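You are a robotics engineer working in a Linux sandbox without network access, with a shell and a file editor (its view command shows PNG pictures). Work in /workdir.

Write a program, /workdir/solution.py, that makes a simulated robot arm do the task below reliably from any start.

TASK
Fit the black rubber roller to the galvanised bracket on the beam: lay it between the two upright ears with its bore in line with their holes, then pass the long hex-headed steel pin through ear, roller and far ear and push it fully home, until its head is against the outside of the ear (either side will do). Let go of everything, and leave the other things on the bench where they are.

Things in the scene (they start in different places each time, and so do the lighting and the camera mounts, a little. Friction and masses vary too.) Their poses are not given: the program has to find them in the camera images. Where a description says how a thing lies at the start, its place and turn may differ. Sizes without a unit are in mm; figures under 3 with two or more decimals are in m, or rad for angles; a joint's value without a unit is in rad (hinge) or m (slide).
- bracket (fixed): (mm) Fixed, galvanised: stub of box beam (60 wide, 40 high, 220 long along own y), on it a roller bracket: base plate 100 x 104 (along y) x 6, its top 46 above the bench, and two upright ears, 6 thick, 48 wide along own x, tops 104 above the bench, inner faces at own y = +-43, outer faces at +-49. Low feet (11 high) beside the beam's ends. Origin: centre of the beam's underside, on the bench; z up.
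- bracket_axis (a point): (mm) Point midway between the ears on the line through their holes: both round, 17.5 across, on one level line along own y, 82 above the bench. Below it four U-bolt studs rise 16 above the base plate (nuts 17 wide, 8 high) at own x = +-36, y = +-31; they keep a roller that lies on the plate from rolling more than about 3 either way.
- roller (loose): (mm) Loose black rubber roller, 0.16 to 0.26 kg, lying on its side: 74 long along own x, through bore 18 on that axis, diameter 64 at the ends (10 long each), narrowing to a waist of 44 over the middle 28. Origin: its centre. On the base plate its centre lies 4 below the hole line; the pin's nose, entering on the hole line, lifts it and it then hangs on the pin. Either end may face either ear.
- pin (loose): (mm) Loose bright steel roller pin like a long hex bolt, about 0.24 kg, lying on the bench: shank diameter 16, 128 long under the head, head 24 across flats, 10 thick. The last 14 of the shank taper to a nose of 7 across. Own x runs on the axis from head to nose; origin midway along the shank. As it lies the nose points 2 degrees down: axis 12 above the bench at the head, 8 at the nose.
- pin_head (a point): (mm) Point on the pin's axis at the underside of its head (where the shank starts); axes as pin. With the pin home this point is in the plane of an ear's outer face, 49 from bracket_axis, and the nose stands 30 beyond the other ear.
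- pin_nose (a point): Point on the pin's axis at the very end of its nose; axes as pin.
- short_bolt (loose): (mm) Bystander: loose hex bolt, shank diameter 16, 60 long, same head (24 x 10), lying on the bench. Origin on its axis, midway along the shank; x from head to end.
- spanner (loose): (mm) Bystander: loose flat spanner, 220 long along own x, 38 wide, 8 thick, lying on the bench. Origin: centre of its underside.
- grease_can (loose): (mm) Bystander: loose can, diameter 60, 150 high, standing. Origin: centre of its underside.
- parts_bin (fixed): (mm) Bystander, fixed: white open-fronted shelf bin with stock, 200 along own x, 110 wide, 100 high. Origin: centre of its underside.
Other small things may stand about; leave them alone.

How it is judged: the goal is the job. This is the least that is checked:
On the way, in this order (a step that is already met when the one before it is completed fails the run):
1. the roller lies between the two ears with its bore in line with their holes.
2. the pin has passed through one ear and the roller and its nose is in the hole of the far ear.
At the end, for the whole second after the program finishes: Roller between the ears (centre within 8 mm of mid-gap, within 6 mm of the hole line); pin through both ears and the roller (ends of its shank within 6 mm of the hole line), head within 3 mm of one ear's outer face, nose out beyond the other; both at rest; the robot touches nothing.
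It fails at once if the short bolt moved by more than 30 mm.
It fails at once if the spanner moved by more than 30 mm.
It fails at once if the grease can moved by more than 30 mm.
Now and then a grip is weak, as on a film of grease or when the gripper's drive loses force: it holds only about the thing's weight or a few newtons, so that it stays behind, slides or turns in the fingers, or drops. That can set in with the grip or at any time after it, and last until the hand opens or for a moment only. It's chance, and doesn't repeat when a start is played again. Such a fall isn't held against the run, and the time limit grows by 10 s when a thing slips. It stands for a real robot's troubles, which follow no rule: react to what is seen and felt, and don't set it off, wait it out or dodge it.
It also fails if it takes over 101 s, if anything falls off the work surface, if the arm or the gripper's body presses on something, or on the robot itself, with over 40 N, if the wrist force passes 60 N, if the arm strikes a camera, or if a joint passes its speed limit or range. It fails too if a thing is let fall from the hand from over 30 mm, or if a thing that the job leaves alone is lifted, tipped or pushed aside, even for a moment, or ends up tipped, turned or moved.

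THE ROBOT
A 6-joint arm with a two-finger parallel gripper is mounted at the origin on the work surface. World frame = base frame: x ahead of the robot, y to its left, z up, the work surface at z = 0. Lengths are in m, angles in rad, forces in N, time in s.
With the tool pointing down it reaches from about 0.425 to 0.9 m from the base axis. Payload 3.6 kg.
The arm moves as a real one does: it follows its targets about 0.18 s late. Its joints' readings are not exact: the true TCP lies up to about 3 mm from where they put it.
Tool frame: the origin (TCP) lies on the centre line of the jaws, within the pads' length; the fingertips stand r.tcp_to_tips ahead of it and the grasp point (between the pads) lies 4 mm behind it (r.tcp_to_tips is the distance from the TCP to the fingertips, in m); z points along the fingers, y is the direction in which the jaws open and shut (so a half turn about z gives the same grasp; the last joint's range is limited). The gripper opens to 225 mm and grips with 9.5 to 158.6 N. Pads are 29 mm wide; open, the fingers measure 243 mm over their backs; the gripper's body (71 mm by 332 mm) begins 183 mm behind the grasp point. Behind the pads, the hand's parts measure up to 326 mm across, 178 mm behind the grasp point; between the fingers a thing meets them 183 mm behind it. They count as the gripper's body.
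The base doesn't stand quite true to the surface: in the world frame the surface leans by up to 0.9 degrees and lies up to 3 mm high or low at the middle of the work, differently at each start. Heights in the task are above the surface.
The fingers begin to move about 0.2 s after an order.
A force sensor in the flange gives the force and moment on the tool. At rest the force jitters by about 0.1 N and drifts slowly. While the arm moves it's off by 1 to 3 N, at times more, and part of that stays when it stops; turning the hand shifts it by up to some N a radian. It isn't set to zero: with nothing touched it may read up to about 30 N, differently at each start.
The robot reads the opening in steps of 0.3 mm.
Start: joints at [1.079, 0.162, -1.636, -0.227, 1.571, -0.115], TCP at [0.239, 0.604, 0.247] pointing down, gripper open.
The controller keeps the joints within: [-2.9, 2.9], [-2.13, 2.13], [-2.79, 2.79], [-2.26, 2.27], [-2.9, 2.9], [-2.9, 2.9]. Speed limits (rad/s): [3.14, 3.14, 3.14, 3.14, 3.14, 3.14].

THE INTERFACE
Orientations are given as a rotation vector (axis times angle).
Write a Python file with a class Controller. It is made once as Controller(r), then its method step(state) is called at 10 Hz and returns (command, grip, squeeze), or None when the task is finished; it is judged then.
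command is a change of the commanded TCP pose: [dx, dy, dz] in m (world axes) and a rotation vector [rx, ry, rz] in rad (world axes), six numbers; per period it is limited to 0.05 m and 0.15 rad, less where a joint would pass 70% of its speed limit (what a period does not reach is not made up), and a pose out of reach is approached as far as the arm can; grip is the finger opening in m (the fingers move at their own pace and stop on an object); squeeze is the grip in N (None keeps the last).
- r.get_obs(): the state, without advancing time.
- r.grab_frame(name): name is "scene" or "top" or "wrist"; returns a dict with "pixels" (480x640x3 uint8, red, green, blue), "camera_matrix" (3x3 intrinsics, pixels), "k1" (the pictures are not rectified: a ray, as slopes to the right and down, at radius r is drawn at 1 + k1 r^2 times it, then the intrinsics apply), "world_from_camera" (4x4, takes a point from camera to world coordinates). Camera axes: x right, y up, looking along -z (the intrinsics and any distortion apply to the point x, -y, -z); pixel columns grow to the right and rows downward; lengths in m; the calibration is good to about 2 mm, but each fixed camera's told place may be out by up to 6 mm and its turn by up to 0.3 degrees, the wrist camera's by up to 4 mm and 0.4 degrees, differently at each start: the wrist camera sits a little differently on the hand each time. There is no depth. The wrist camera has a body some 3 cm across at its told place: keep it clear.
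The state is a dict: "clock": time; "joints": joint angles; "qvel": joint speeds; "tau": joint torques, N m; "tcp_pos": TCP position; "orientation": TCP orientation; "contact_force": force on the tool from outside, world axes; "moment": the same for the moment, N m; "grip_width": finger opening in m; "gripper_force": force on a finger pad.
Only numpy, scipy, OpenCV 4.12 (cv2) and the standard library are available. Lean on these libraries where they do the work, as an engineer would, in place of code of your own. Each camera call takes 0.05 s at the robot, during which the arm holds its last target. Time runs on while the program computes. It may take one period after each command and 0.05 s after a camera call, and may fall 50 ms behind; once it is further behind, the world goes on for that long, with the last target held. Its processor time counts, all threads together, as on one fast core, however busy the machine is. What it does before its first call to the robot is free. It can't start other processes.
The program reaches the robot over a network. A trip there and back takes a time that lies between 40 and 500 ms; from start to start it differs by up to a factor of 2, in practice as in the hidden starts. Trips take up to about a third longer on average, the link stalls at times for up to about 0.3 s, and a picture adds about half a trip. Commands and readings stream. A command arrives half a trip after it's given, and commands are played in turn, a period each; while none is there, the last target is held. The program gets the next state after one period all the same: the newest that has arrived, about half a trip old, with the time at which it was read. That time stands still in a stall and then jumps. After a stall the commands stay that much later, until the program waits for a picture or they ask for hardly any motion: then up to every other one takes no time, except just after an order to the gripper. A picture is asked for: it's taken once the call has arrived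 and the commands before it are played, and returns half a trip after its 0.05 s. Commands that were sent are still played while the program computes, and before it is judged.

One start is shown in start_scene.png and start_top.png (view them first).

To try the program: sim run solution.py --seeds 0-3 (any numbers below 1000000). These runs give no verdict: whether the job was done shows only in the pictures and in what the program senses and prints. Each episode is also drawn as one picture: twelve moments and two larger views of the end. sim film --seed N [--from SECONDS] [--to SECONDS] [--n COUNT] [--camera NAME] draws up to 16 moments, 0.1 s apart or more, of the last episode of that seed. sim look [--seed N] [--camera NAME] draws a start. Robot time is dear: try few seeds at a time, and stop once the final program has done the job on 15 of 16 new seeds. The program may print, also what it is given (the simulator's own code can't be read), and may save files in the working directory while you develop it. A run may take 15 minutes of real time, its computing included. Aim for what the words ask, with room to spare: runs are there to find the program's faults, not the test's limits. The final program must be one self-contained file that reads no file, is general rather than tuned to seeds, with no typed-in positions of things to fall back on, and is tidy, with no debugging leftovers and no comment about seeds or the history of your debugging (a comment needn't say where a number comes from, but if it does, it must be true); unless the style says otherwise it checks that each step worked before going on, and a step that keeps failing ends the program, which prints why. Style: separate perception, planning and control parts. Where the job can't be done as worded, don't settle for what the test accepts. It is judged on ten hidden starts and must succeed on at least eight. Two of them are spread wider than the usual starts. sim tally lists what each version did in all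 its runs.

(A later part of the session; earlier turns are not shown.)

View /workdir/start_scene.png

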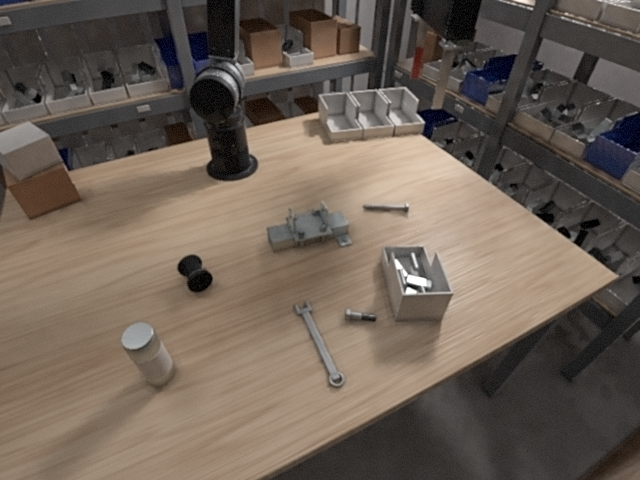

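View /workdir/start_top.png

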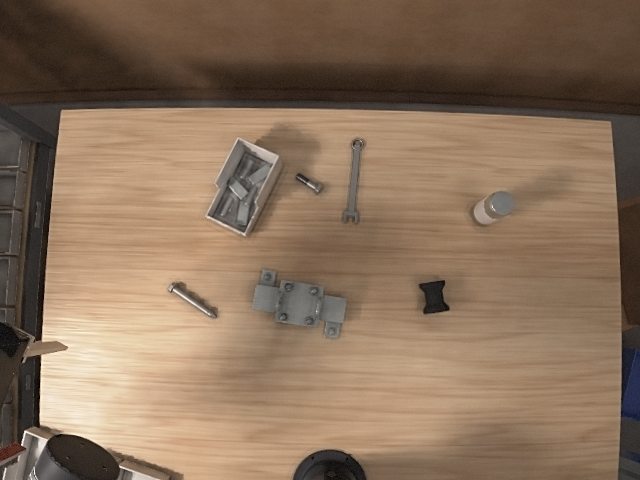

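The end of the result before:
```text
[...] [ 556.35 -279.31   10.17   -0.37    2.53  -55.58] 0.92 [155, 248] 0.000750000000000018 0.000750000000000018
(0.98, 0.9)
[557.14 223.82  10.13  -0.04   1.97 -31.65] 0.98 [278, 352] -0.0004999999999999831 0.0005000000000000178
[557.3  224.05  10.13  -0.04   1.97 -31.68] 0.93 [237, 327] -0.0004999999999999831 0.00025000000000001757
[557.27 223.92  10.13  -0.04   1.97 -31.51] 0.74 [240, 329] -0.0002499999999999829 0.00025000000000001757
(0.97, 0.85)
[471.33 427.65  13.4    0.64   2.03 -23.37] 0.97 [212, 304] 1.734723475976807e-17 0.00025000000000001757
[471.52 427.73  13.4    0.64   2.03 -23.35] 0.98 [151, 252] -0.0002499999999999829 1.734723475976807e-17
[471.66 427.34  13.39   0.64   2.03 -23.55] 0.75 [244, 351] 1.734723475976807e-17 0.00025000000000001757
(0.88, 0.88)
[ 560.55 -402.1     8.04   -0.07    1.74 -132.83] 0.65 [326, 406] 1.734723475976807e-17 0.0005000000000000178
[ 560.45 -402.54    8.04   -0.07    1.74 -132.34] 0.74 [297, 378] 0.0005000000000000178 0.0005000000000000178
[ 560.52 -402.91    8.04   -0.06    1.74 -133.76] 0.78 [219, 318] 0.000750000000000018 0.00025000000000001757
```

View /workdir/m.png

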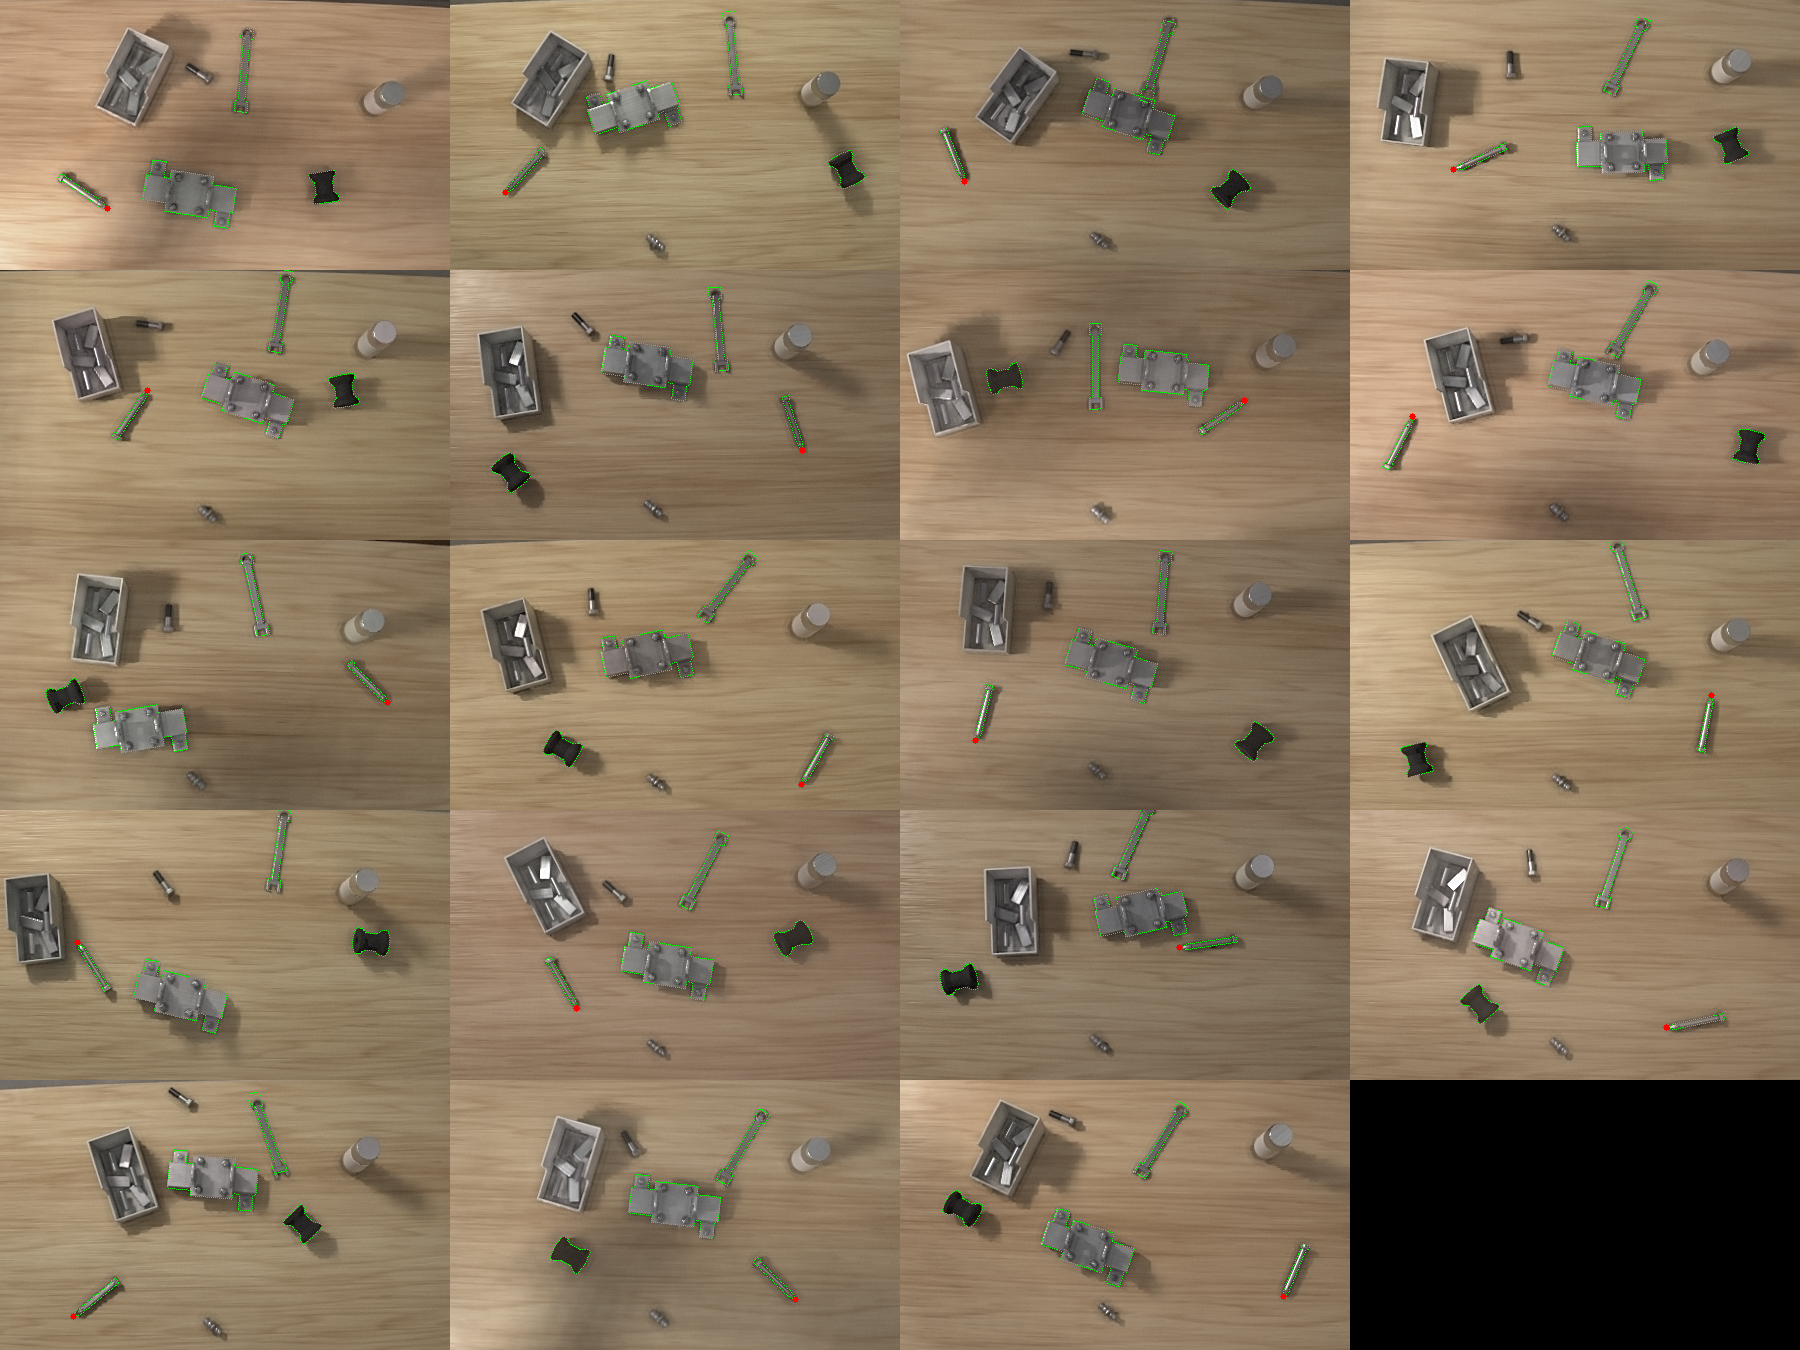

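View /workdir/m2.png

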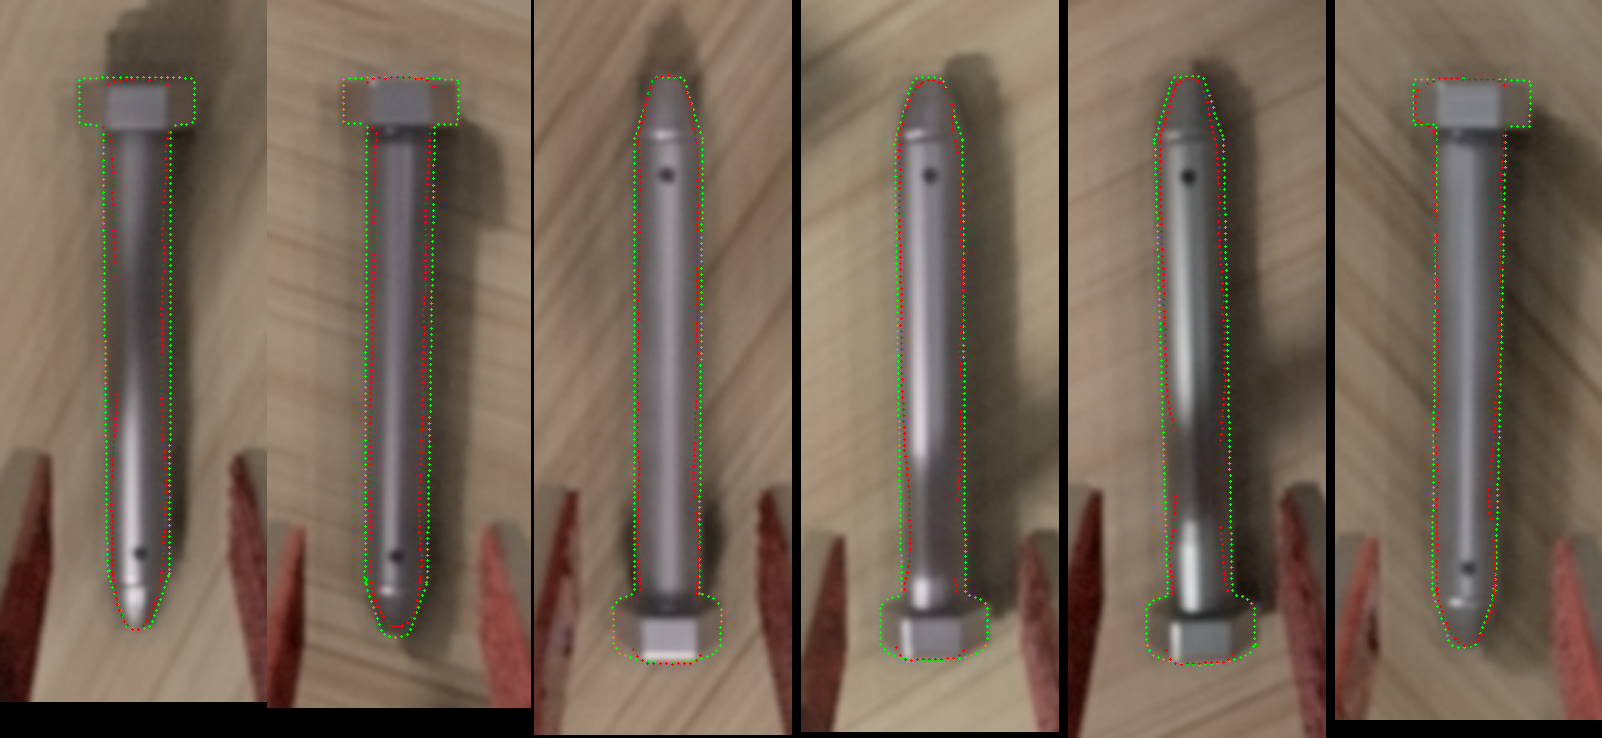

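```bash
cd /workdir; python3 - <<'E'
s=open('src/c_plan.py').read()
s=s.replace("CARRY_HEIGHT = 0.175  # of the TCP: the fingertips and the pin clear the tallest bystander\n","""REACH = (0.43, 0.88)
CARRY_HEIGHT = 0.175  # of the TCP: the fingertips and the pin clear the tallest bystander
ROLLER_CARRY_HEIGHT = 0.195

ROLLER_GRASP_DEPTH = 5 * MM  # of the TCP below the roller's axis
PIN_GRASP_X = -SHANK_LENGTH / 2 + 2 * MM + PAD_HALF_WIDTH  # the pads sit just clear of the head
TIP_CLEARANCE = 3 * MM  # of the fingertips over the bench when they take the pin

# Depths of the pin: how far its nose is past the near ear's outer face.
STANDOFF = -7 * MM
THROUGH_ROLLER_FACE = 26 * MM
FAR_EAR = EAR_OUTER + EAR_INNER
HOME = SHANK_LENGTH
""")
s=s.replace("def swing_path(start, goal):","def swing_path(start, goal, speed):").replace("1.5 * distance / SPEED","1.5 * distance / speed").replace("SPEED = 0.45\n","")
s+='''def roller_grasp(roller):
    """The hand over the roller, with its pads at the waist."""
    return least_twisted(hand_down(roller[:3, 3] - ROLLER_GRASP_DEPTH * UP, heading_of(roller)))


def pin_grasp(pin, tcp_to_tips):
    """The hand over a lying pin, next to its head. The camera is on the nose's side if the wrist allows."""
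    hand = pin @ inverse(PIN_PART.lying) @ shift(x=PIN_GRASP_X, z=TIP_CLEARANCE + tcp_to_tips) @ turn(x=np.pi)
    return hand if abs(wrist_angle(hand)) < WRIST_RANGE else hand @ turn(z=np.pi)


def hole_frame(bracket, side):
    """The hole in one ear's outer face; x points through the bracket and z up."""
    return bracket @ pose((0, side * EAR_OUTER, HOLE_HEIGHT), (0, 0, -side * np.pi / 2))


def pin_at(hole, depth):
    return hole @ shift(x=depth - NOSE_X)


def roller_seat(hole):
    """Where the roller should lie: a little towards the far ear, so that the near one guides the pin first."""
    return hole @ shift(x=EAR_OUTER + 1.5 * MM, z=PLATE_TOP + ROLLER_RADIUS - HOLE_HEIGHT)


def choose_side(bracket, pin, clutter):
    """The ear with room in front of it for pin and hand; of two such, the one nearer the pin."""
    def cost(side):
        hole = hole_frame(bracket, side)
        tail = STANDOFF - NOSE_X + TAIL_X
        room = np.array(list(product(np.arange(tail - 25 * MM, EAR_OUTER - BEAM_HALF_LENGTH - 8 * MM, 6 * MM),
                                     np.arange(-36, 37, 6) * MM, np.arange(-40, 70, 12) * MM)))
        weight = np.where((room[:, 0] > tail - 5 * MM) & (np.abs(room[:, 1]) < 25 * MM), 1.0, 0.2)
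        hand = pin_at(hole, STANDOFF) @ shift(x=PIN_GRASP_X) @ turn(x=np.pi)
        radii = [np.hypot(*T[:2, 3]) for T in (hand, hole)]
        out_of_reach = max(0, REACH[0] - min(radii), max(radii) - REACH[1])
        twist = max(0, abs(wrist_angle(hand)) - WRIST_RANGE, abs(wrist_angle(hand @ turn(z=np.pi))) - WRIST_RANGE)
        choose_side.dbg[side] = round(float(clutter.solid(transform(hole, room)) @ weight), 1), out_of_reach, twist
        return (clutter.solid(transform(hole, room)) @ weight + 1000 * out_of_reach + 500 * twist
                + 2 * np.linalg.norm(hand[:2, 3] - pin[:2, 3]))
    choose_side.dbg = {}
    return min((1, -1), key=cost)


def inspection_spot(hole, end_x, clutter):
    """A pose of the pin near the standoff, with bare wood behind the end that the camera sees."""
    def cost(pin):
        behind = transform(pin, list(product(end_x + np.arange(-30, 31, 6) * MM, np.arange(-18, 19, 6) * MM, [0])))
        behind[:, 2] = 0
        radius = np.hypot(*transform(pin, (PIN_GRASP_X, 0, 0))[:2])
        return (clutter.covered(behind).sum() + 1000 * max(0, REACH[0] - radius, radius - REACH[1])
                + 10 * np.linalg.norm(pin[:3, 3] - hole[:3, 3]))
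    return min((pin_at(hole, STANDOFF) @ shift(x=x * MM, y=y * MM)
                for x in (0, -50, -95) for y in (0, -60, 60, -100, 100)), key=cost)


def laying_path(grasp, nose_direction):
    """Down to a grasp pose on an arc about the pin's nose, which lays a hanging pin flat."""
    radius = NOSE_X - PIN_GRASP_X
    return [moved(grasp, radius * ((1 - np.cos(a)) * nose_direction + np.sin(a) * UP))
            for a in np.radians(80) * (1 - np.r_[0, ease(2.5)])]


'''
open('src/c_plan.py','w').write(s)
s=open('src/d_arm.py').read()
s=s.replace('''    def swing(self, goal):
        yield from self.follow(swing_path(self.target, goal))''','''    def rise(self, height):
        if self.target[2, 3] < height - 5 * MM:
            yield from self.move(at_height(self.target, height))

    def swing(self, goal):
        yield from self.follow(swing_path(self.target, goal, 0.45 if self.held_width is None else 0.35))''')
s=s[:s.index("    def feel(")]+'''    def feel(self, direction, distance, speed, lead, threshold):
        """Advance from rest until something resists: the hand's pose there, or None if nothing did.

        The target never runs more than lead ahead of the newest reading, which bounds the force
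        however late the readings are.
        """
        zero = np.mean(self.forces, 0)
        start, origin = self.target, self.state["tcp_pos"]
        advance, deadline = 0.0, self.clock + 3.0 + 3 * distance / speed
        while self.clock < deadline:
            progress = (self.state["tcp_pos"] - origin) @ direction
            if (zero - self.state["contact_force"]) @ direction > threshold:
                self.target = moved(start, progress * direction)
                yield from self.settle()
                return self.measured
            if progress > distance - 0.5 * MM:
                break
            advance = max(advance, min(advance + speed * PERIOD, progress + lead, distance))
            self.target = moved(start, advance * direction)
            yield from self.tick()
        return None

    def slide_in(self, axes, distance, speed_at):
        """Advance from rest along the first of three axes, giving way to forces along the other two.

        Returns how far the hand got before it was blocked; speed_at gives the speed for a progress.
        """
        zero = np.mean(self.forces, 0)
        start, origin = self.target, self.state["tcp_pos"]
        offset = np.zeros(3)
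        read_at, gained, gained_at = self.clock, 0.0, self.clock
        while True:
            progress = (self.state["tcp_pos"] - origin) @ axes[:, 0]
            force = (self.state["contact_force"] - zero) @ axes
            if progress > gained + 0.5 * MM:
                gained, gained_at = progress, self.clock
            if progress > distance - 0.5 * MM or self.clock > gained_at + 1.5 or np.linalg.norm(force) > 35:
                break
            if self.clock > read_at:
                read_at = self.clock
                excess = force[1:] - np.clip(force[1:], -2, 2)
                offset[1:] += np.clip(excess * (0.025 * MM, 0.012 * MM), -0.4 * MM, 0.4 * MM)
                strain = max(np.linalg.norm(force[1:]) / 14, -force[0] / 20)
                step = speed_at(offset[0]) * PERIOD * np.clip(2 * (1 - strain), -0.3, 1)
                offset[0] = min(offset[0] + step, max(offset[0], progress + 0.4 * speed_at(offset[0])), distance)
            self.target = moved(start, axes @ offset)
            yield from self.tick()
        offset[0] = min(offset[0], progress)
        self.target = moved(start, axes @ offset)
        return progress


'''
open('src/d_arm.py','w').write(s)
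E
cat > src/e_job.py <<'E'
# ======================================================================================
# Control: the job
# ======================================================================================

ATTEMPTS = 4
ROLLER_OPENING = 62 * MM
PIN_OPENING = 42 * MM
ROLLER_SQUEEZE = 40.0
PIN_SQUEEZE = 80.0
LIGHT_SQUEEZE = 12.0  # lets a part slide in the fingers rather than be forced


class GaveUp(Exception):
    """The job cannot go on; the message says why."""


class Job:
    """The sequence: survey, measure the bracket, lay in the roller, thread the pin, push it home."""

    def __init__(self, robot):
        self.robot = robot
        self.arm = Arm(robot)
        self.camera = WristCamera()
        self.parking = self.arm.target
        self.places = {}  # the last known pose of each part, by name
        self.clutter = self.bench = self.side = None
        self.roller_offset = 0.0  # of the seated roller, sideways from the hole line
        self.pin_in_hand = self.pin_source = None

    @property
    def hole(self):
        return hole_frame(self.places["bracket"], self.side)

    def run(self):
        try:
            self.survey()
            yield from self.persist("measure the bracket", self.measure_bracket)
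            yield from self.persist("lay in the roller", self.fit_roller)
            yield from self.persist("thread the pin", self.thread_pin)
            yield from self.drive_pin_home()
            yield from self.withdraw()
            print("Done: the pin is home through both ears and the roller.")
        except (GaveUp, StepFailed) as reason:
            print(f"Stopped: {reason}.")

    def persist(self, what, step):
        for attempt in range(ATTEMPTS):
            try:
                return (yield from step(attempt))
            except StepFailed as reason:
                print(f"Attempt {attempt + 1} to {what} failed at {self.arm.clock:.1f} s: {reason}.")
        raise GaveUp(f"could not {what} in {ATTEMPTS} attempts")

    # ---- finding things ----

    def survey(self):
        top = View(self.robot.grab_frame("top"))
        oblique = View(self.robot.grab_frame("scene"))
        top.hide(hand_model(self.arm.opening)[:2], self.arm.measured, 3)
        for part in (BRACKET_PART, ROLLER_PART, SPANNER_PART, PIN_PART):
            place = search(part, top)
            if place is not None:
                self.places[part.name] = place
                top.hide(part.model, place, 3)
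            elif part is not SPANNER_PART:
                raise GaveUp(f"the top camera shows no {part.name}")
        self.clutter = Clutter(top, oblique)
        self.side = choose_side(self.places["bracket"], self.places["pin"], self.clutter)

    def look(self):
        arm = self.arm
        frame = yield from arm.photograph()
        opening = arm.state["grip_width"]
        pads_in_view = arm.held_width is None and opening > 35 * MM and abs(opening - arm.opening) < 1 * MM
        return self.camera.view(frame, arm.measured, opening, pads_in_view)

    def search_in(self, view, part, centre, radius):
        """Search for a loose part, leaving out the things that could be taken for the pin."""
        hidden = view.hidden.copy()
        if part is PIN_PART:
            for other in (BRACKET_PART, SPANNER_PART):
                if other.name in self.places:
                    view.hide(other.model, self.places[other.name], 3)
        place = search(part, view, centre, radius)
        view.hidden = hidden
        return place

    def find_again(self, part):
        """Look for a part that has got away: under the hand first, then over the whole bench."""
        arm = self.arm
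        yield from arm.open(ROLLER_OPENING)
        yield from arm.rise(0.25)
        place = self.search_in((yield from self.look()), part, arm.target[:2, 3], 0.3)
        if place is None:
            yield from arm.swing(self.parking)
            top = View((yield from arm.photograph("top")))
            top.hide(hand_model(arm.opening)[:2], arm.measured, 3)
            place = self.search_in(top, part, (0.0, 0.0), 0.95)
        if place is None:
            raise StepFailed(f"no {part.name} is to be seen lying on the bench")
        self.places[part.name] = place

    def locate(self, part, grasp_for, opening, clearance):
        """Go down over a lying part, measuring it and the bench under it from two heights."""
        arm = self.arm
        arm.opening = ROLLER_OPENING
        yield from arm.rise(CARRY_HEIGHT)
        place = self.places[part.name]
        for _ in range(3):
            yield from arm.swing(at_height(grasp_for(place), CARRY_HEIGHT))
            high = yield from self.look()
            place = self.search_in(high, part, place[:2, 3], 0.12)
            if place is None:
                raise StepFailed(f"the {part.name} is not where it was")
            place = refine(part, laid_on(self.bench, part, place), [high], (4, 2)).pose
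            change = inverse(arm.target) @ at_height(grasp_for(place), CARRY_HEIGHT)
            if np.linalg.norm(change[:3, 3]) < 25 * MM and np.linalg.norm(rotvec_of(change)) < 0.2:
                break
        else:
            raise StepFailed(f"the {part.name} does not lie still")
        arm.opening = opening
        yield from arm.move(moved(grasp_for(place), clearance * UP))
        low = yield from self.look()
        self.camera.update([high])
        surface = bench_surface([high, low], (place @ inverse(part.lying))[:3, 3])
        before, now = (refine(part, laid_on(surface, part, place), [view], (6, 3, 2)) for view in (high, low))
        if now.support < 0.4 or np.linalg.norm(now.pose[:3, 3] - before.pose[:3, 3]) > 4 * MM:
            raise StepFailed(f"the two pictures of the {part.name} disagree")
        self.places[part.name] = refine(part, now.pose, [high, low], (3, 2)).pose
        return low

    def measure_bracket(self, attempt):
        arm = self.arm
        arm.opening = ROLLER_OPENING
        guess = self.places["bracket"]
        over = least_twisted(hand_down(guess[:3, 3], heading_of(self.hole))) @ shift(x=-(45 + 10 * attempt) * MM)
        yield from arm.swing(at_height(over, 0.25))
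        high = yield from self.look()
        yield from arm.move(at_height(over, 0.13))
        low = yield from self.look()
        self.camera.update([high])
        self.bench = bench_surface([high, low], np.r_[guess[:2, 3], 0])
        guess = refine(BRACKET_PART, laid_on(self.bench, BRACKET_PART, guess), [high], (20, 10, 4)).pose
        fit = fit_outline(BRACKET, zinc_contrast, guess, [high, low], (0.005, 0.005, 0.2 * MM, 0, 0, 0.05), (4, 2, 2))
        if fit.support < 0.65:
            raise StepFailed("the bracket's outline does not fit the pictures")
        self.places["bracket"] = fit.pose

    # ---- the roller ----

    def fit_roller(self, attempt):
        if attempt == 0 or not (yield from self.recover_roller()):
            yield from self.pick_roller()
            yield from self.lay_roller()
            if not (yield from self.roller_is_seated()):
                raise StepFailed("the roller does not lie between the ears")

    def recover_roller(self):
        """After a failure: True if the roller has ended up in its seat, else find it."""
        if np.linalg.norm(self.arm.target[:2, 3] - self.places["bracket"][:2, 3]) < 0.05:
            yield from self.arm.open(ROLLER_OPENING)
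            if (yield from self.roller_is_seated()):
                return True
        yield from self.find_again(ROLLER_PART)
        return False

    def pick_roller(self):
        arm = self.arm
        yield from self.locate(ROLLER_PART, roller_grasp, ROLLER_OPENING, 60 * MM)
        yield from arm.move(roller_grasp(self.places["roller"]), 0.15)
        yield from arm.settle()
        yield from arm.grip(ROLLER_WAIST + 1 * MM, ROLLER_SQUEEZE)
        yield from arm.rise(ROLLER_CARRY_HEIGHT)

    def lay_roller(self):
        arm = self.arm
        seat = roller_seat(self.hole)
        hand = least_twisted(seat @ shift(z=-ROLLER_GRASP_DEPTH) @ turn(x=np.pi))
        yield from arm.swing(at_height(hand, ROLLER_CARRY_HEIGHT))
        yield from arm.move(hand @ shift(z=-72 * MM))
        view = yield from self.look()
        expected = arm.measured @ shift(z=-ROLLER_GRASP_DEPTH) @ turn(x=np.pi)
        held = fit_outline(ROLLER, rubber_contrast, expected, [view], (3 * MM, 0.5 * MM, 1 * MM, 0, 0.05, 0.01))
        if held.support < 0.5:
            raise StepFailed("the roller is not seen in the hand")
        self.dbg_roller = inverse(expected) @ held.pose, held.support
        arm.squeeze = LIGHT_SQUEEZE
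        yield from arm.move(hand @ shift(z=-5 * MM), 0.12)
        yield from arm.settle()
        touched = yield from arm.feel(-UP, 12 * MM, 6 * MM, 2 * MM, 3)
        self.dbg_touch = None if touched is None else inverse(hand) @ touched
        yield from arm.open(ROLLER_OPENING)

    def roller_is_seated(self):
        arm = self.arm
        seat = roller_seat(self.hole)
        yield from arm.rise(0.14)
        view = yield from self.look()
        fit = fit_outline(ROLLER, rubber_contrast, seat, [view], (5 * MM, 5 * MM, 0, 0, 0, 0.1))
        error = inverse(seat) @ fit.pose
        self.roller_offset = error[1, 3]
        self.dbg_seat = error, fit.support
        return (fit.support > 0.65 and abs(error[0, 3]) < 9 * MM and abs(error[1, 3]) < 4.5 * MM
                and abs(heading_of(error)) < 0.1)

    # ---- the pin ----

    def thread_pin(self, attempt):
        """From the bench until the pin is far enough in to stay there by itself."""
        if attempt:
            yield from self.recover_pin()
        yield from self.pick_pin()
        yield from self.bring_pin()
        yield from self.gauge_nose()
        yield from self.enter()

    def recover_pin(self):
        """Lay a pin that is still in the hand back where it came from, and find it again."""
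        arm = self.arm
        if arm.held_width is not None:
            path = laying_path(self.pin_source, self.places["pin"][:3, 0] * (1, 1, 0))
            try:
                if np.linalg.norm(arm.target[:3, 3] - self.pin_source[:3, 3]) > 40 * MM:
                    yield from arm.rise(0.28)
                    yield from arm.swing(at_height(path[0], 0.28))
                    yield from arm.move(path[0], 0.2)
                else:
                    path = straight_path(arm.target, self.pin_source, 0.05)
                arm.squeeze = LIGHT_SQUEEZE
                yield from arm.follow(path)
                yield from arm.settle()
                yield from arm.open(PIN_OPENING)
                return
            except StepFailed as reason:
                print(f"While laying the pin down, {reason}.")
        yield from self.find_again(PIN_PART)

    def hand_for(self, pin):
        return pin @ inverse(self.pin_in_hand)

    @property
    def watched_end(self):
        """Where along the held pin the end lies that points to the camera's side of the hand."""
        return NOSE_X if self.pin_in_hand[0, 0] > 0 else TAIL_X

    def check_held_pin(self):
        """Make sure that the pin has neither slid nor turned in the fingers."""
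        view = yield from self.look()
        offset = pin_end_offset(view, self.arm.measured @ self.pin_in_hand, self.watched_end, 8 * MM, 15 * MM)
        self.dbg_end = offset
        if offset is None or abs(offset) > 3 * MM:
            raise StepFailed("the pin has shifted in the fingers")

    def pick_pin(self):
        arm = self.arm

        def grasp_for(pin):
            return pin_grasp(pin, self.robot.tcp_to_tips)

        view = yield from self.locate(PIN_PART, grasp_for, PIN_OPENING, 38 * MM)
        pin = self.places["pin"]
        pin = pin @ shift(x=-(pin_end_offset(view, pin, TAIL_X, 3 * MM, 7 * MM) or 0.0))
        self.pin_source = min((grasp_for(pin), grasp_for(pin) @ turn(z=np.pi)),
                              key=lambda hand: abs(wrap(heading_of(hand) - heading_of(arm.target))))
        yield from arm.move(self.pin_source, 0.08)
        yield from arm.settle()
        self.pin_in_hand = inverse(self.pin_source) @ pin
        yield from arm.grip(SHANK_DIAMETER, PIN_SQUEEZE)
        yield from arm.move(moved(self.pin_source, 30 * MM * UP), 0.1)
        yield from self.check_held_pin()

    def bring_pin(self):
        arm = self.arm
        yield from arm.rise(CARRY_HEIGHT)
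        spot = inspection_spot(self.hole, self.watched_end, self.clutter)
        yield from arm.swing(at_height(self.hand_for(spot), CARRY_HEIGHT))
        yield from self.check_held_pin()
        yield from arm.move(at_height(self.hand_for(pin_at(self.hole, STANDOFF)), CARRY_HEIGHT))

    def gauge_nose(self):
        """Correct the bracket's place from close by, and the nose's height by touching the beam with it."""
        arm = self.arm
        toe = shift(x=NOSE_X - TAPER_LENGTH, z=-SHANK_DIAMETER / 2)
        beam = self.hole @ shift(x=STANDOFF - TAPER_LENGTH, z=BEAM_TOP - HOLE_HEIGHT)
        touching = beam @ turn(y=PIN_LYING_PITCH) @ inverse(toe)
        yield from arm.move(moved(self.hand_for(touching), 3.5 * MM * UP), 0.2)
        view = yield from self.look()
        if self.watched_end == NOSE_X:
            view.hide(PIN, arm.measured @ self.pin_in_hand, 3)
            fit = fit_outline(BRACKET, zinc_contrast, self.places["bracket"], [view],
                              (2 * MM, 2 * MM, 0, 0, 0, 0.003), (4, 2, 2))
            self.dbg_bracket = inverse(self.places["bracket"]) @ fit.pose, fit.support
            if fit.support > 0.6:
                self.places["bracket"] = fit.pose
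        touched = yield from arm.feel(-UP, 9 * MM, 3 * MM, 1.0 * MM, 2.0)
        if touched is None:
            raise StepFailed("the pin's nose did not touch the beam")
        error = (inverse(beam) @ touched @ self.pin_in_hand @ toe)[2, 3]
        self.dbg_nose = error
        lift = np.clip(error, -1 * MM, 1 * MM)
        pitch = (error - lift) / (toe[0, 3] - PIN_GRASP_X)
        self.pin_in_hand = self.pin_in_hand @ pose((PIN_GRASP_X, 0, -lift), (0, pitch, 0)) @ shift(x=-PIN_GRASP_X)

    def advance_pin(self, depth, goal):
        """Feed the held pin in from one depth towards another; returns the depth that the hand reached."""
        def speed_at(progress):
            meets_edge = depth + progress < THROUGH_ROLLER_FACE or depth + progress > FAR_EAR - 4 * MM
            return 7 * MM if meets_edge else 14 * MM

        yield from self.arm.settle()
        return depth + (yield from self.arm.slide_in(self.hole[:3, :3], goal - depth, speed_at))

    def enter(self):
        """Thread the pin until the fingers are at the ear."""
        arm = self.arm
        aim = np.array([np.clip(0.4 * self.roller_offset, -1 * MM, 1 * MM), -0.4 * MM])
        for nudge in np.array([(0, 0), (0, -2), (2.5, 0), (-2.5, 0), (0, 3)]) * MM:
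            y, z = aim + nudge
            yield from arm.move(self.hand_for(pin_at(self.hole @ shift(y=y, z=z), STANDOFF)), 0.1)
            depth = yield from self.advance_pin(STANDOFF, FULL_GRIP_DEPTH)
            if depth > THROUGH_ROLLER_FACE + 15 * MM:
                return
            print(f"The pin was blocked {depth / MM:.0f} mm in; drawing back.")
            yield from arm.move(moved(arm.target, (STANDOFF - depth) * self.hole[:3, 0]), 0.03)
        raise StepFailed("the pin would not enter")

    def drive_pin_home(self):
        arm = self.arm
        view = yield from self.look()
        pin = arm.measured @ self.pin_in_hand
        self.dbg_tail = pin_end_offset(view, pin, TAIL_X, 8 * MM, 70 * MM)
        yield from arm.open(PIN_OPENING)
        view = yield from self.look()
        self.dbg_tail2 = pin_end_offset(view, pin, TAIL_X, 8 * MM, 70 * MM)
        axis = self.hole[:3, 0]
        upright = self.hole @ turn(x=np.pi) @ turn(z=0 if self.watched_end == NOSE_X else np.pi)
        behind = moved(upright, -(HOME - FAR_EAR + HEAD_THICKNESS + PAD_HALF_WIDTH + 4 * MM) * axis)
        yield from arm.move(behind, 0.1)
        yield from arm.settle()
        arm.squeeze = 20
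        yield from arm.open(0.0)
        touched = yield from arm.feel(axis, 46 * MM, 10 * MM, 3 * MM, 14)
        self.dbg_push = None if touched is None else (inverse(self.hole) @ touched)[0, 3] + PAD_HALF_WIDTH + HEAD_THICKNESS

    def withdraw(self):
        arm = self.arm
        yield from arm.move(moved(arm.target, -10 * MM * self.hole[:3, 0]), 0.08)
        arm.opening = ROLLER_OPENING
        yield from arm.rise(0.14)
        yield from arm.move(moved(arm.target, 80 * MM * self.hole[:3, 0]))
        yield from self.look()


class Controller:
    def __init__(self, r):
        self.job = Job(r)
        self.steps = self.job.run()

    def step(self, state):
        self.job.arm.update(state)
        try:
            next(self.steps)
        except StopIteration:
            return None
        return self.job.arm.command()
E
sed -i 's/^HOME = SHANK_LENGTH/FULL_GRIP_DEPTH = NOSE_X - PIN_GRASP_X - PAD_HALF_WIDTH - 0.5 * MM\nHOME = SHANK_LENGTH/' src/c_plan.py
cat > src/z_dev.py <<'E'


# ---------------- development wrapper ----------------
import pickle, os, time as _t
np.set_printoptions(precision=2, suppress=True, linewidth=200)
LOG = dict(frames=[], states=[], marks=[])
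def _show(T):
    if isinstance(T, tuple): return [_show(t) for t in T]
    if isinstance(T, np.ndarray) and T.shape == (4, 4): return np.r_[T[:3, 3] * 1e3, np.degrees(Rotation.from_matrix(T[:3, :3]).as_euler('xyz'))].round(2).tolist()
    return T if T is None else round(float(T), 4)
def _set(self, k, v):
    if k.startswith('dbg'): print('   ', k, _show(v))
    object.__setattr__(self, k, v)
Job.__setattr__ = _set
def _trace(cls, name):
    f = getattr(cls, name)
    def g(self, *a, **k):
        arm = getattr(self, 'arm', self); t0 = arm.clock; n0 = len(LOG['states']); LOG['marks'].append((name, t0))
        try:
            r = yield from f(self, *a, **k)
        finally:
            F = np.array([s[0]['contact_force'] for s in LOG['states'][max(n0 - 1, 0):]]); pk = np.linalg.norm(F - F[0], axis=1).max() if len(F) else 0
            print(f'{name} {t0:.1f}-{arm.clock:.1f} peak {pk:.0f}N', end=' ')
        print(round(float(r), 4) if isinstance(r, (float, bool, np.bool_)) else '')
        return r
    setattr(cls, name, g)
for _n in 'measure_bracket pick_roller lay_roller find_again pick_pin bring_pin gauge_nose advance_pin push_head regrip_pin drive_pin_home recover_pin'.split():
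    if hasattr(Job, _n): _trace(Job, _n)
_ph = Arm.photograph
def _photo(self, camera='wrist'):
    f = yield from _ph(self, camera); LOG['frames'].append((LOG['marks'][-1][0], self.clock, f, self.measured, self.state['grip_width'])); return f
Arm.photograph = _photo
_step = Controller.step
def _st(self, state):
    out = _step(self, state); a = self.job.arm
    LOG['states'].append((state, a.target, a.opening, a.squeeze))
    if len(LOG['states']) == 1: print('side', self.job.side, getattr(choose_side, 'dbg', ''), {k: _show(v) for k, v in self.job.places.items()})
    if out is None or state['clock'] > 99:
        LOG['places'] = self.job.places; LOG['side'] = self.job.side; LOG['E'] = self.job.camera.mount_error
        if not hasattr(self, 'fn'):
            self.fn = 'data/r_%d_%d.pkl' % tuple(np.abs(self.job.places['bracket'][:2, 3]) * 1e3); print(self.fn)
        if out is None or len(LOG['states']) % 20 == 0: pickle.dump(LOG, open(self.fn, 'wb'))
    return out
Controller.step = _st
E
cat > build.sh <<'E'
cd /workdir; cat src/a_head.py src/b_perc.py src/c_plan.py src/d_arm.py src/e_job.py > work.py; cat work.py src/z_dev.py > devrun.py; python3 -m py_compile devrun.py
E
sh build.sh; sim run devrun.py --seeds 1-2
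```

```text
seed 1: ran (39.88 s, 1.73 s of it while the program computed)
  peaks (forces smoothed over 0.04 s; joint_speed as a share of its limit): {'wrist_N': 12.83, 'joint_speed': 0.6}
  printed:
    side -1 {1: (22.0, 0, 0), -1: (0.0, 0, 0)} {'bracket': [642.32, 85.97, 0.0, 0.0, 0.0, 17.79], 'roller': [476.24, -441.79, 32.0, 0.0, 0.0, 26.45], 'spanner': [786.33, -170.62, 0.0, 0.0, 0.0, 2.44], 'pin': [487.85, 363.47, 10.0, 0.0, 1.9, 136.77]}
    measure_bracket 0.0-6.4 peak 11N 
    pick_roller 6.4-14.8 peak 12N 
        dbg_roller [[-1.15, 0.14, -3.62, 0.0, 1.74, 0.06], 0.8803]
        dbg_touch [0.07, -0.85, 1.24, 0.12, 0.01, -0.0]
    lay_roller 14.8-23.2 peak 20N 
        dbg_seat [[1.15, 0.61, -0.0, 0.0, 0.0, -3.51], 0.1135]
    Attempt 1 to lay in the roller failed at 24.9 s: the roller does not lie between the ears.
        dbg_seat [[1.43, 0.85, -0.0, 0.0, 0.0, -3.17], 0.0863]
    find_again 26.7-33.2 peak 10N Attempt 2 to lay in the roller failed at 33.2 s: no roller is to be seen lying on the bench.
    find_again 33.2-35.8 peak 1N Attempt 3 to lay in the roller failed at 35.8 s: no roller is to be seen lying on the bench.
    find_again 35.8-38.4 peak 1N Attempt 4 to lay in the roller failed at 38.4 s: no roller is to be seen lying on the bench.
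    Stopped: could not lay in the roller in 4 attempts.
    data/r_645_74.pkl
seed 2: ran (41.14 s, 1.62 s of it while the program computed)
  peaks (forces smoothed over 0.04 s; joint_speed as a share of its limit): {'wrist_N': 12.73, 'joint_speed': 0.32}
  printed:
    side 1 {1: (0.0, 0, 0), -1: (231.5, 0, 0)} {'bracket': [630.6, -38.19, 0.0, 0.0, 0.0, 163.51], 'roller': [448.47, -292.2, 32.0, 0.0, 0.0, 132.65], 'spanner': [797.46, -119.75, 0.0, 0.0, 0.0, 163.61], 'pin': [521.24, 398.7, 10.0, 0.0, 1.9, -156.03]}
    measure_bracket 0.0-6.7 peak 5N 
    pick_roller 6.7-15.7 peak 10N 
        dbg_roller [[3.8, -0.81, 3.36, 0.01, -7.97, -0.09], 0.5833]
        dbg_touch [-0.03, 0.35, 0.66, -0.04, 0.02, 0.0]
    lay_roller 15.7-24.0 peak 12N 
        dbg_seat [[-6.1, 0.41, 0.0, 0.0, 0.0, 9.51], 0.1857]
    Attempt 1 to lay in the roller failed at 25.7 s: the roller does not lie between the ears.
        dbg_seat [[-5.51, -1.55, 0.0, 0.0, 0.0, 7.68], 0.2238]
    find_again 27.6-34.2 peak 4N Attempt 2 to lay in the roller failed at 34.2 s: no roller is to be seen lying on the bench.
    find_again 34.2-36.9 peak 1N Attempt 3 to lay in the roller failed at 36.9 s: no roller is to be seen lying on the bench.
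    find_again 36.9-39.7 peak 1N Attempt 4 to lay in the roller failed at 39.7 s: no roller is to be seen lying on the bench.
    Stopped: could not lay in the roller in 4 attempts.
    data/r_621_39.pkl
seed 1 drawn, picture: /workdir/pics/film_10_1.png
seed 2 drawn, picture: /workdir/pics/film_10_2.png
2 run
```

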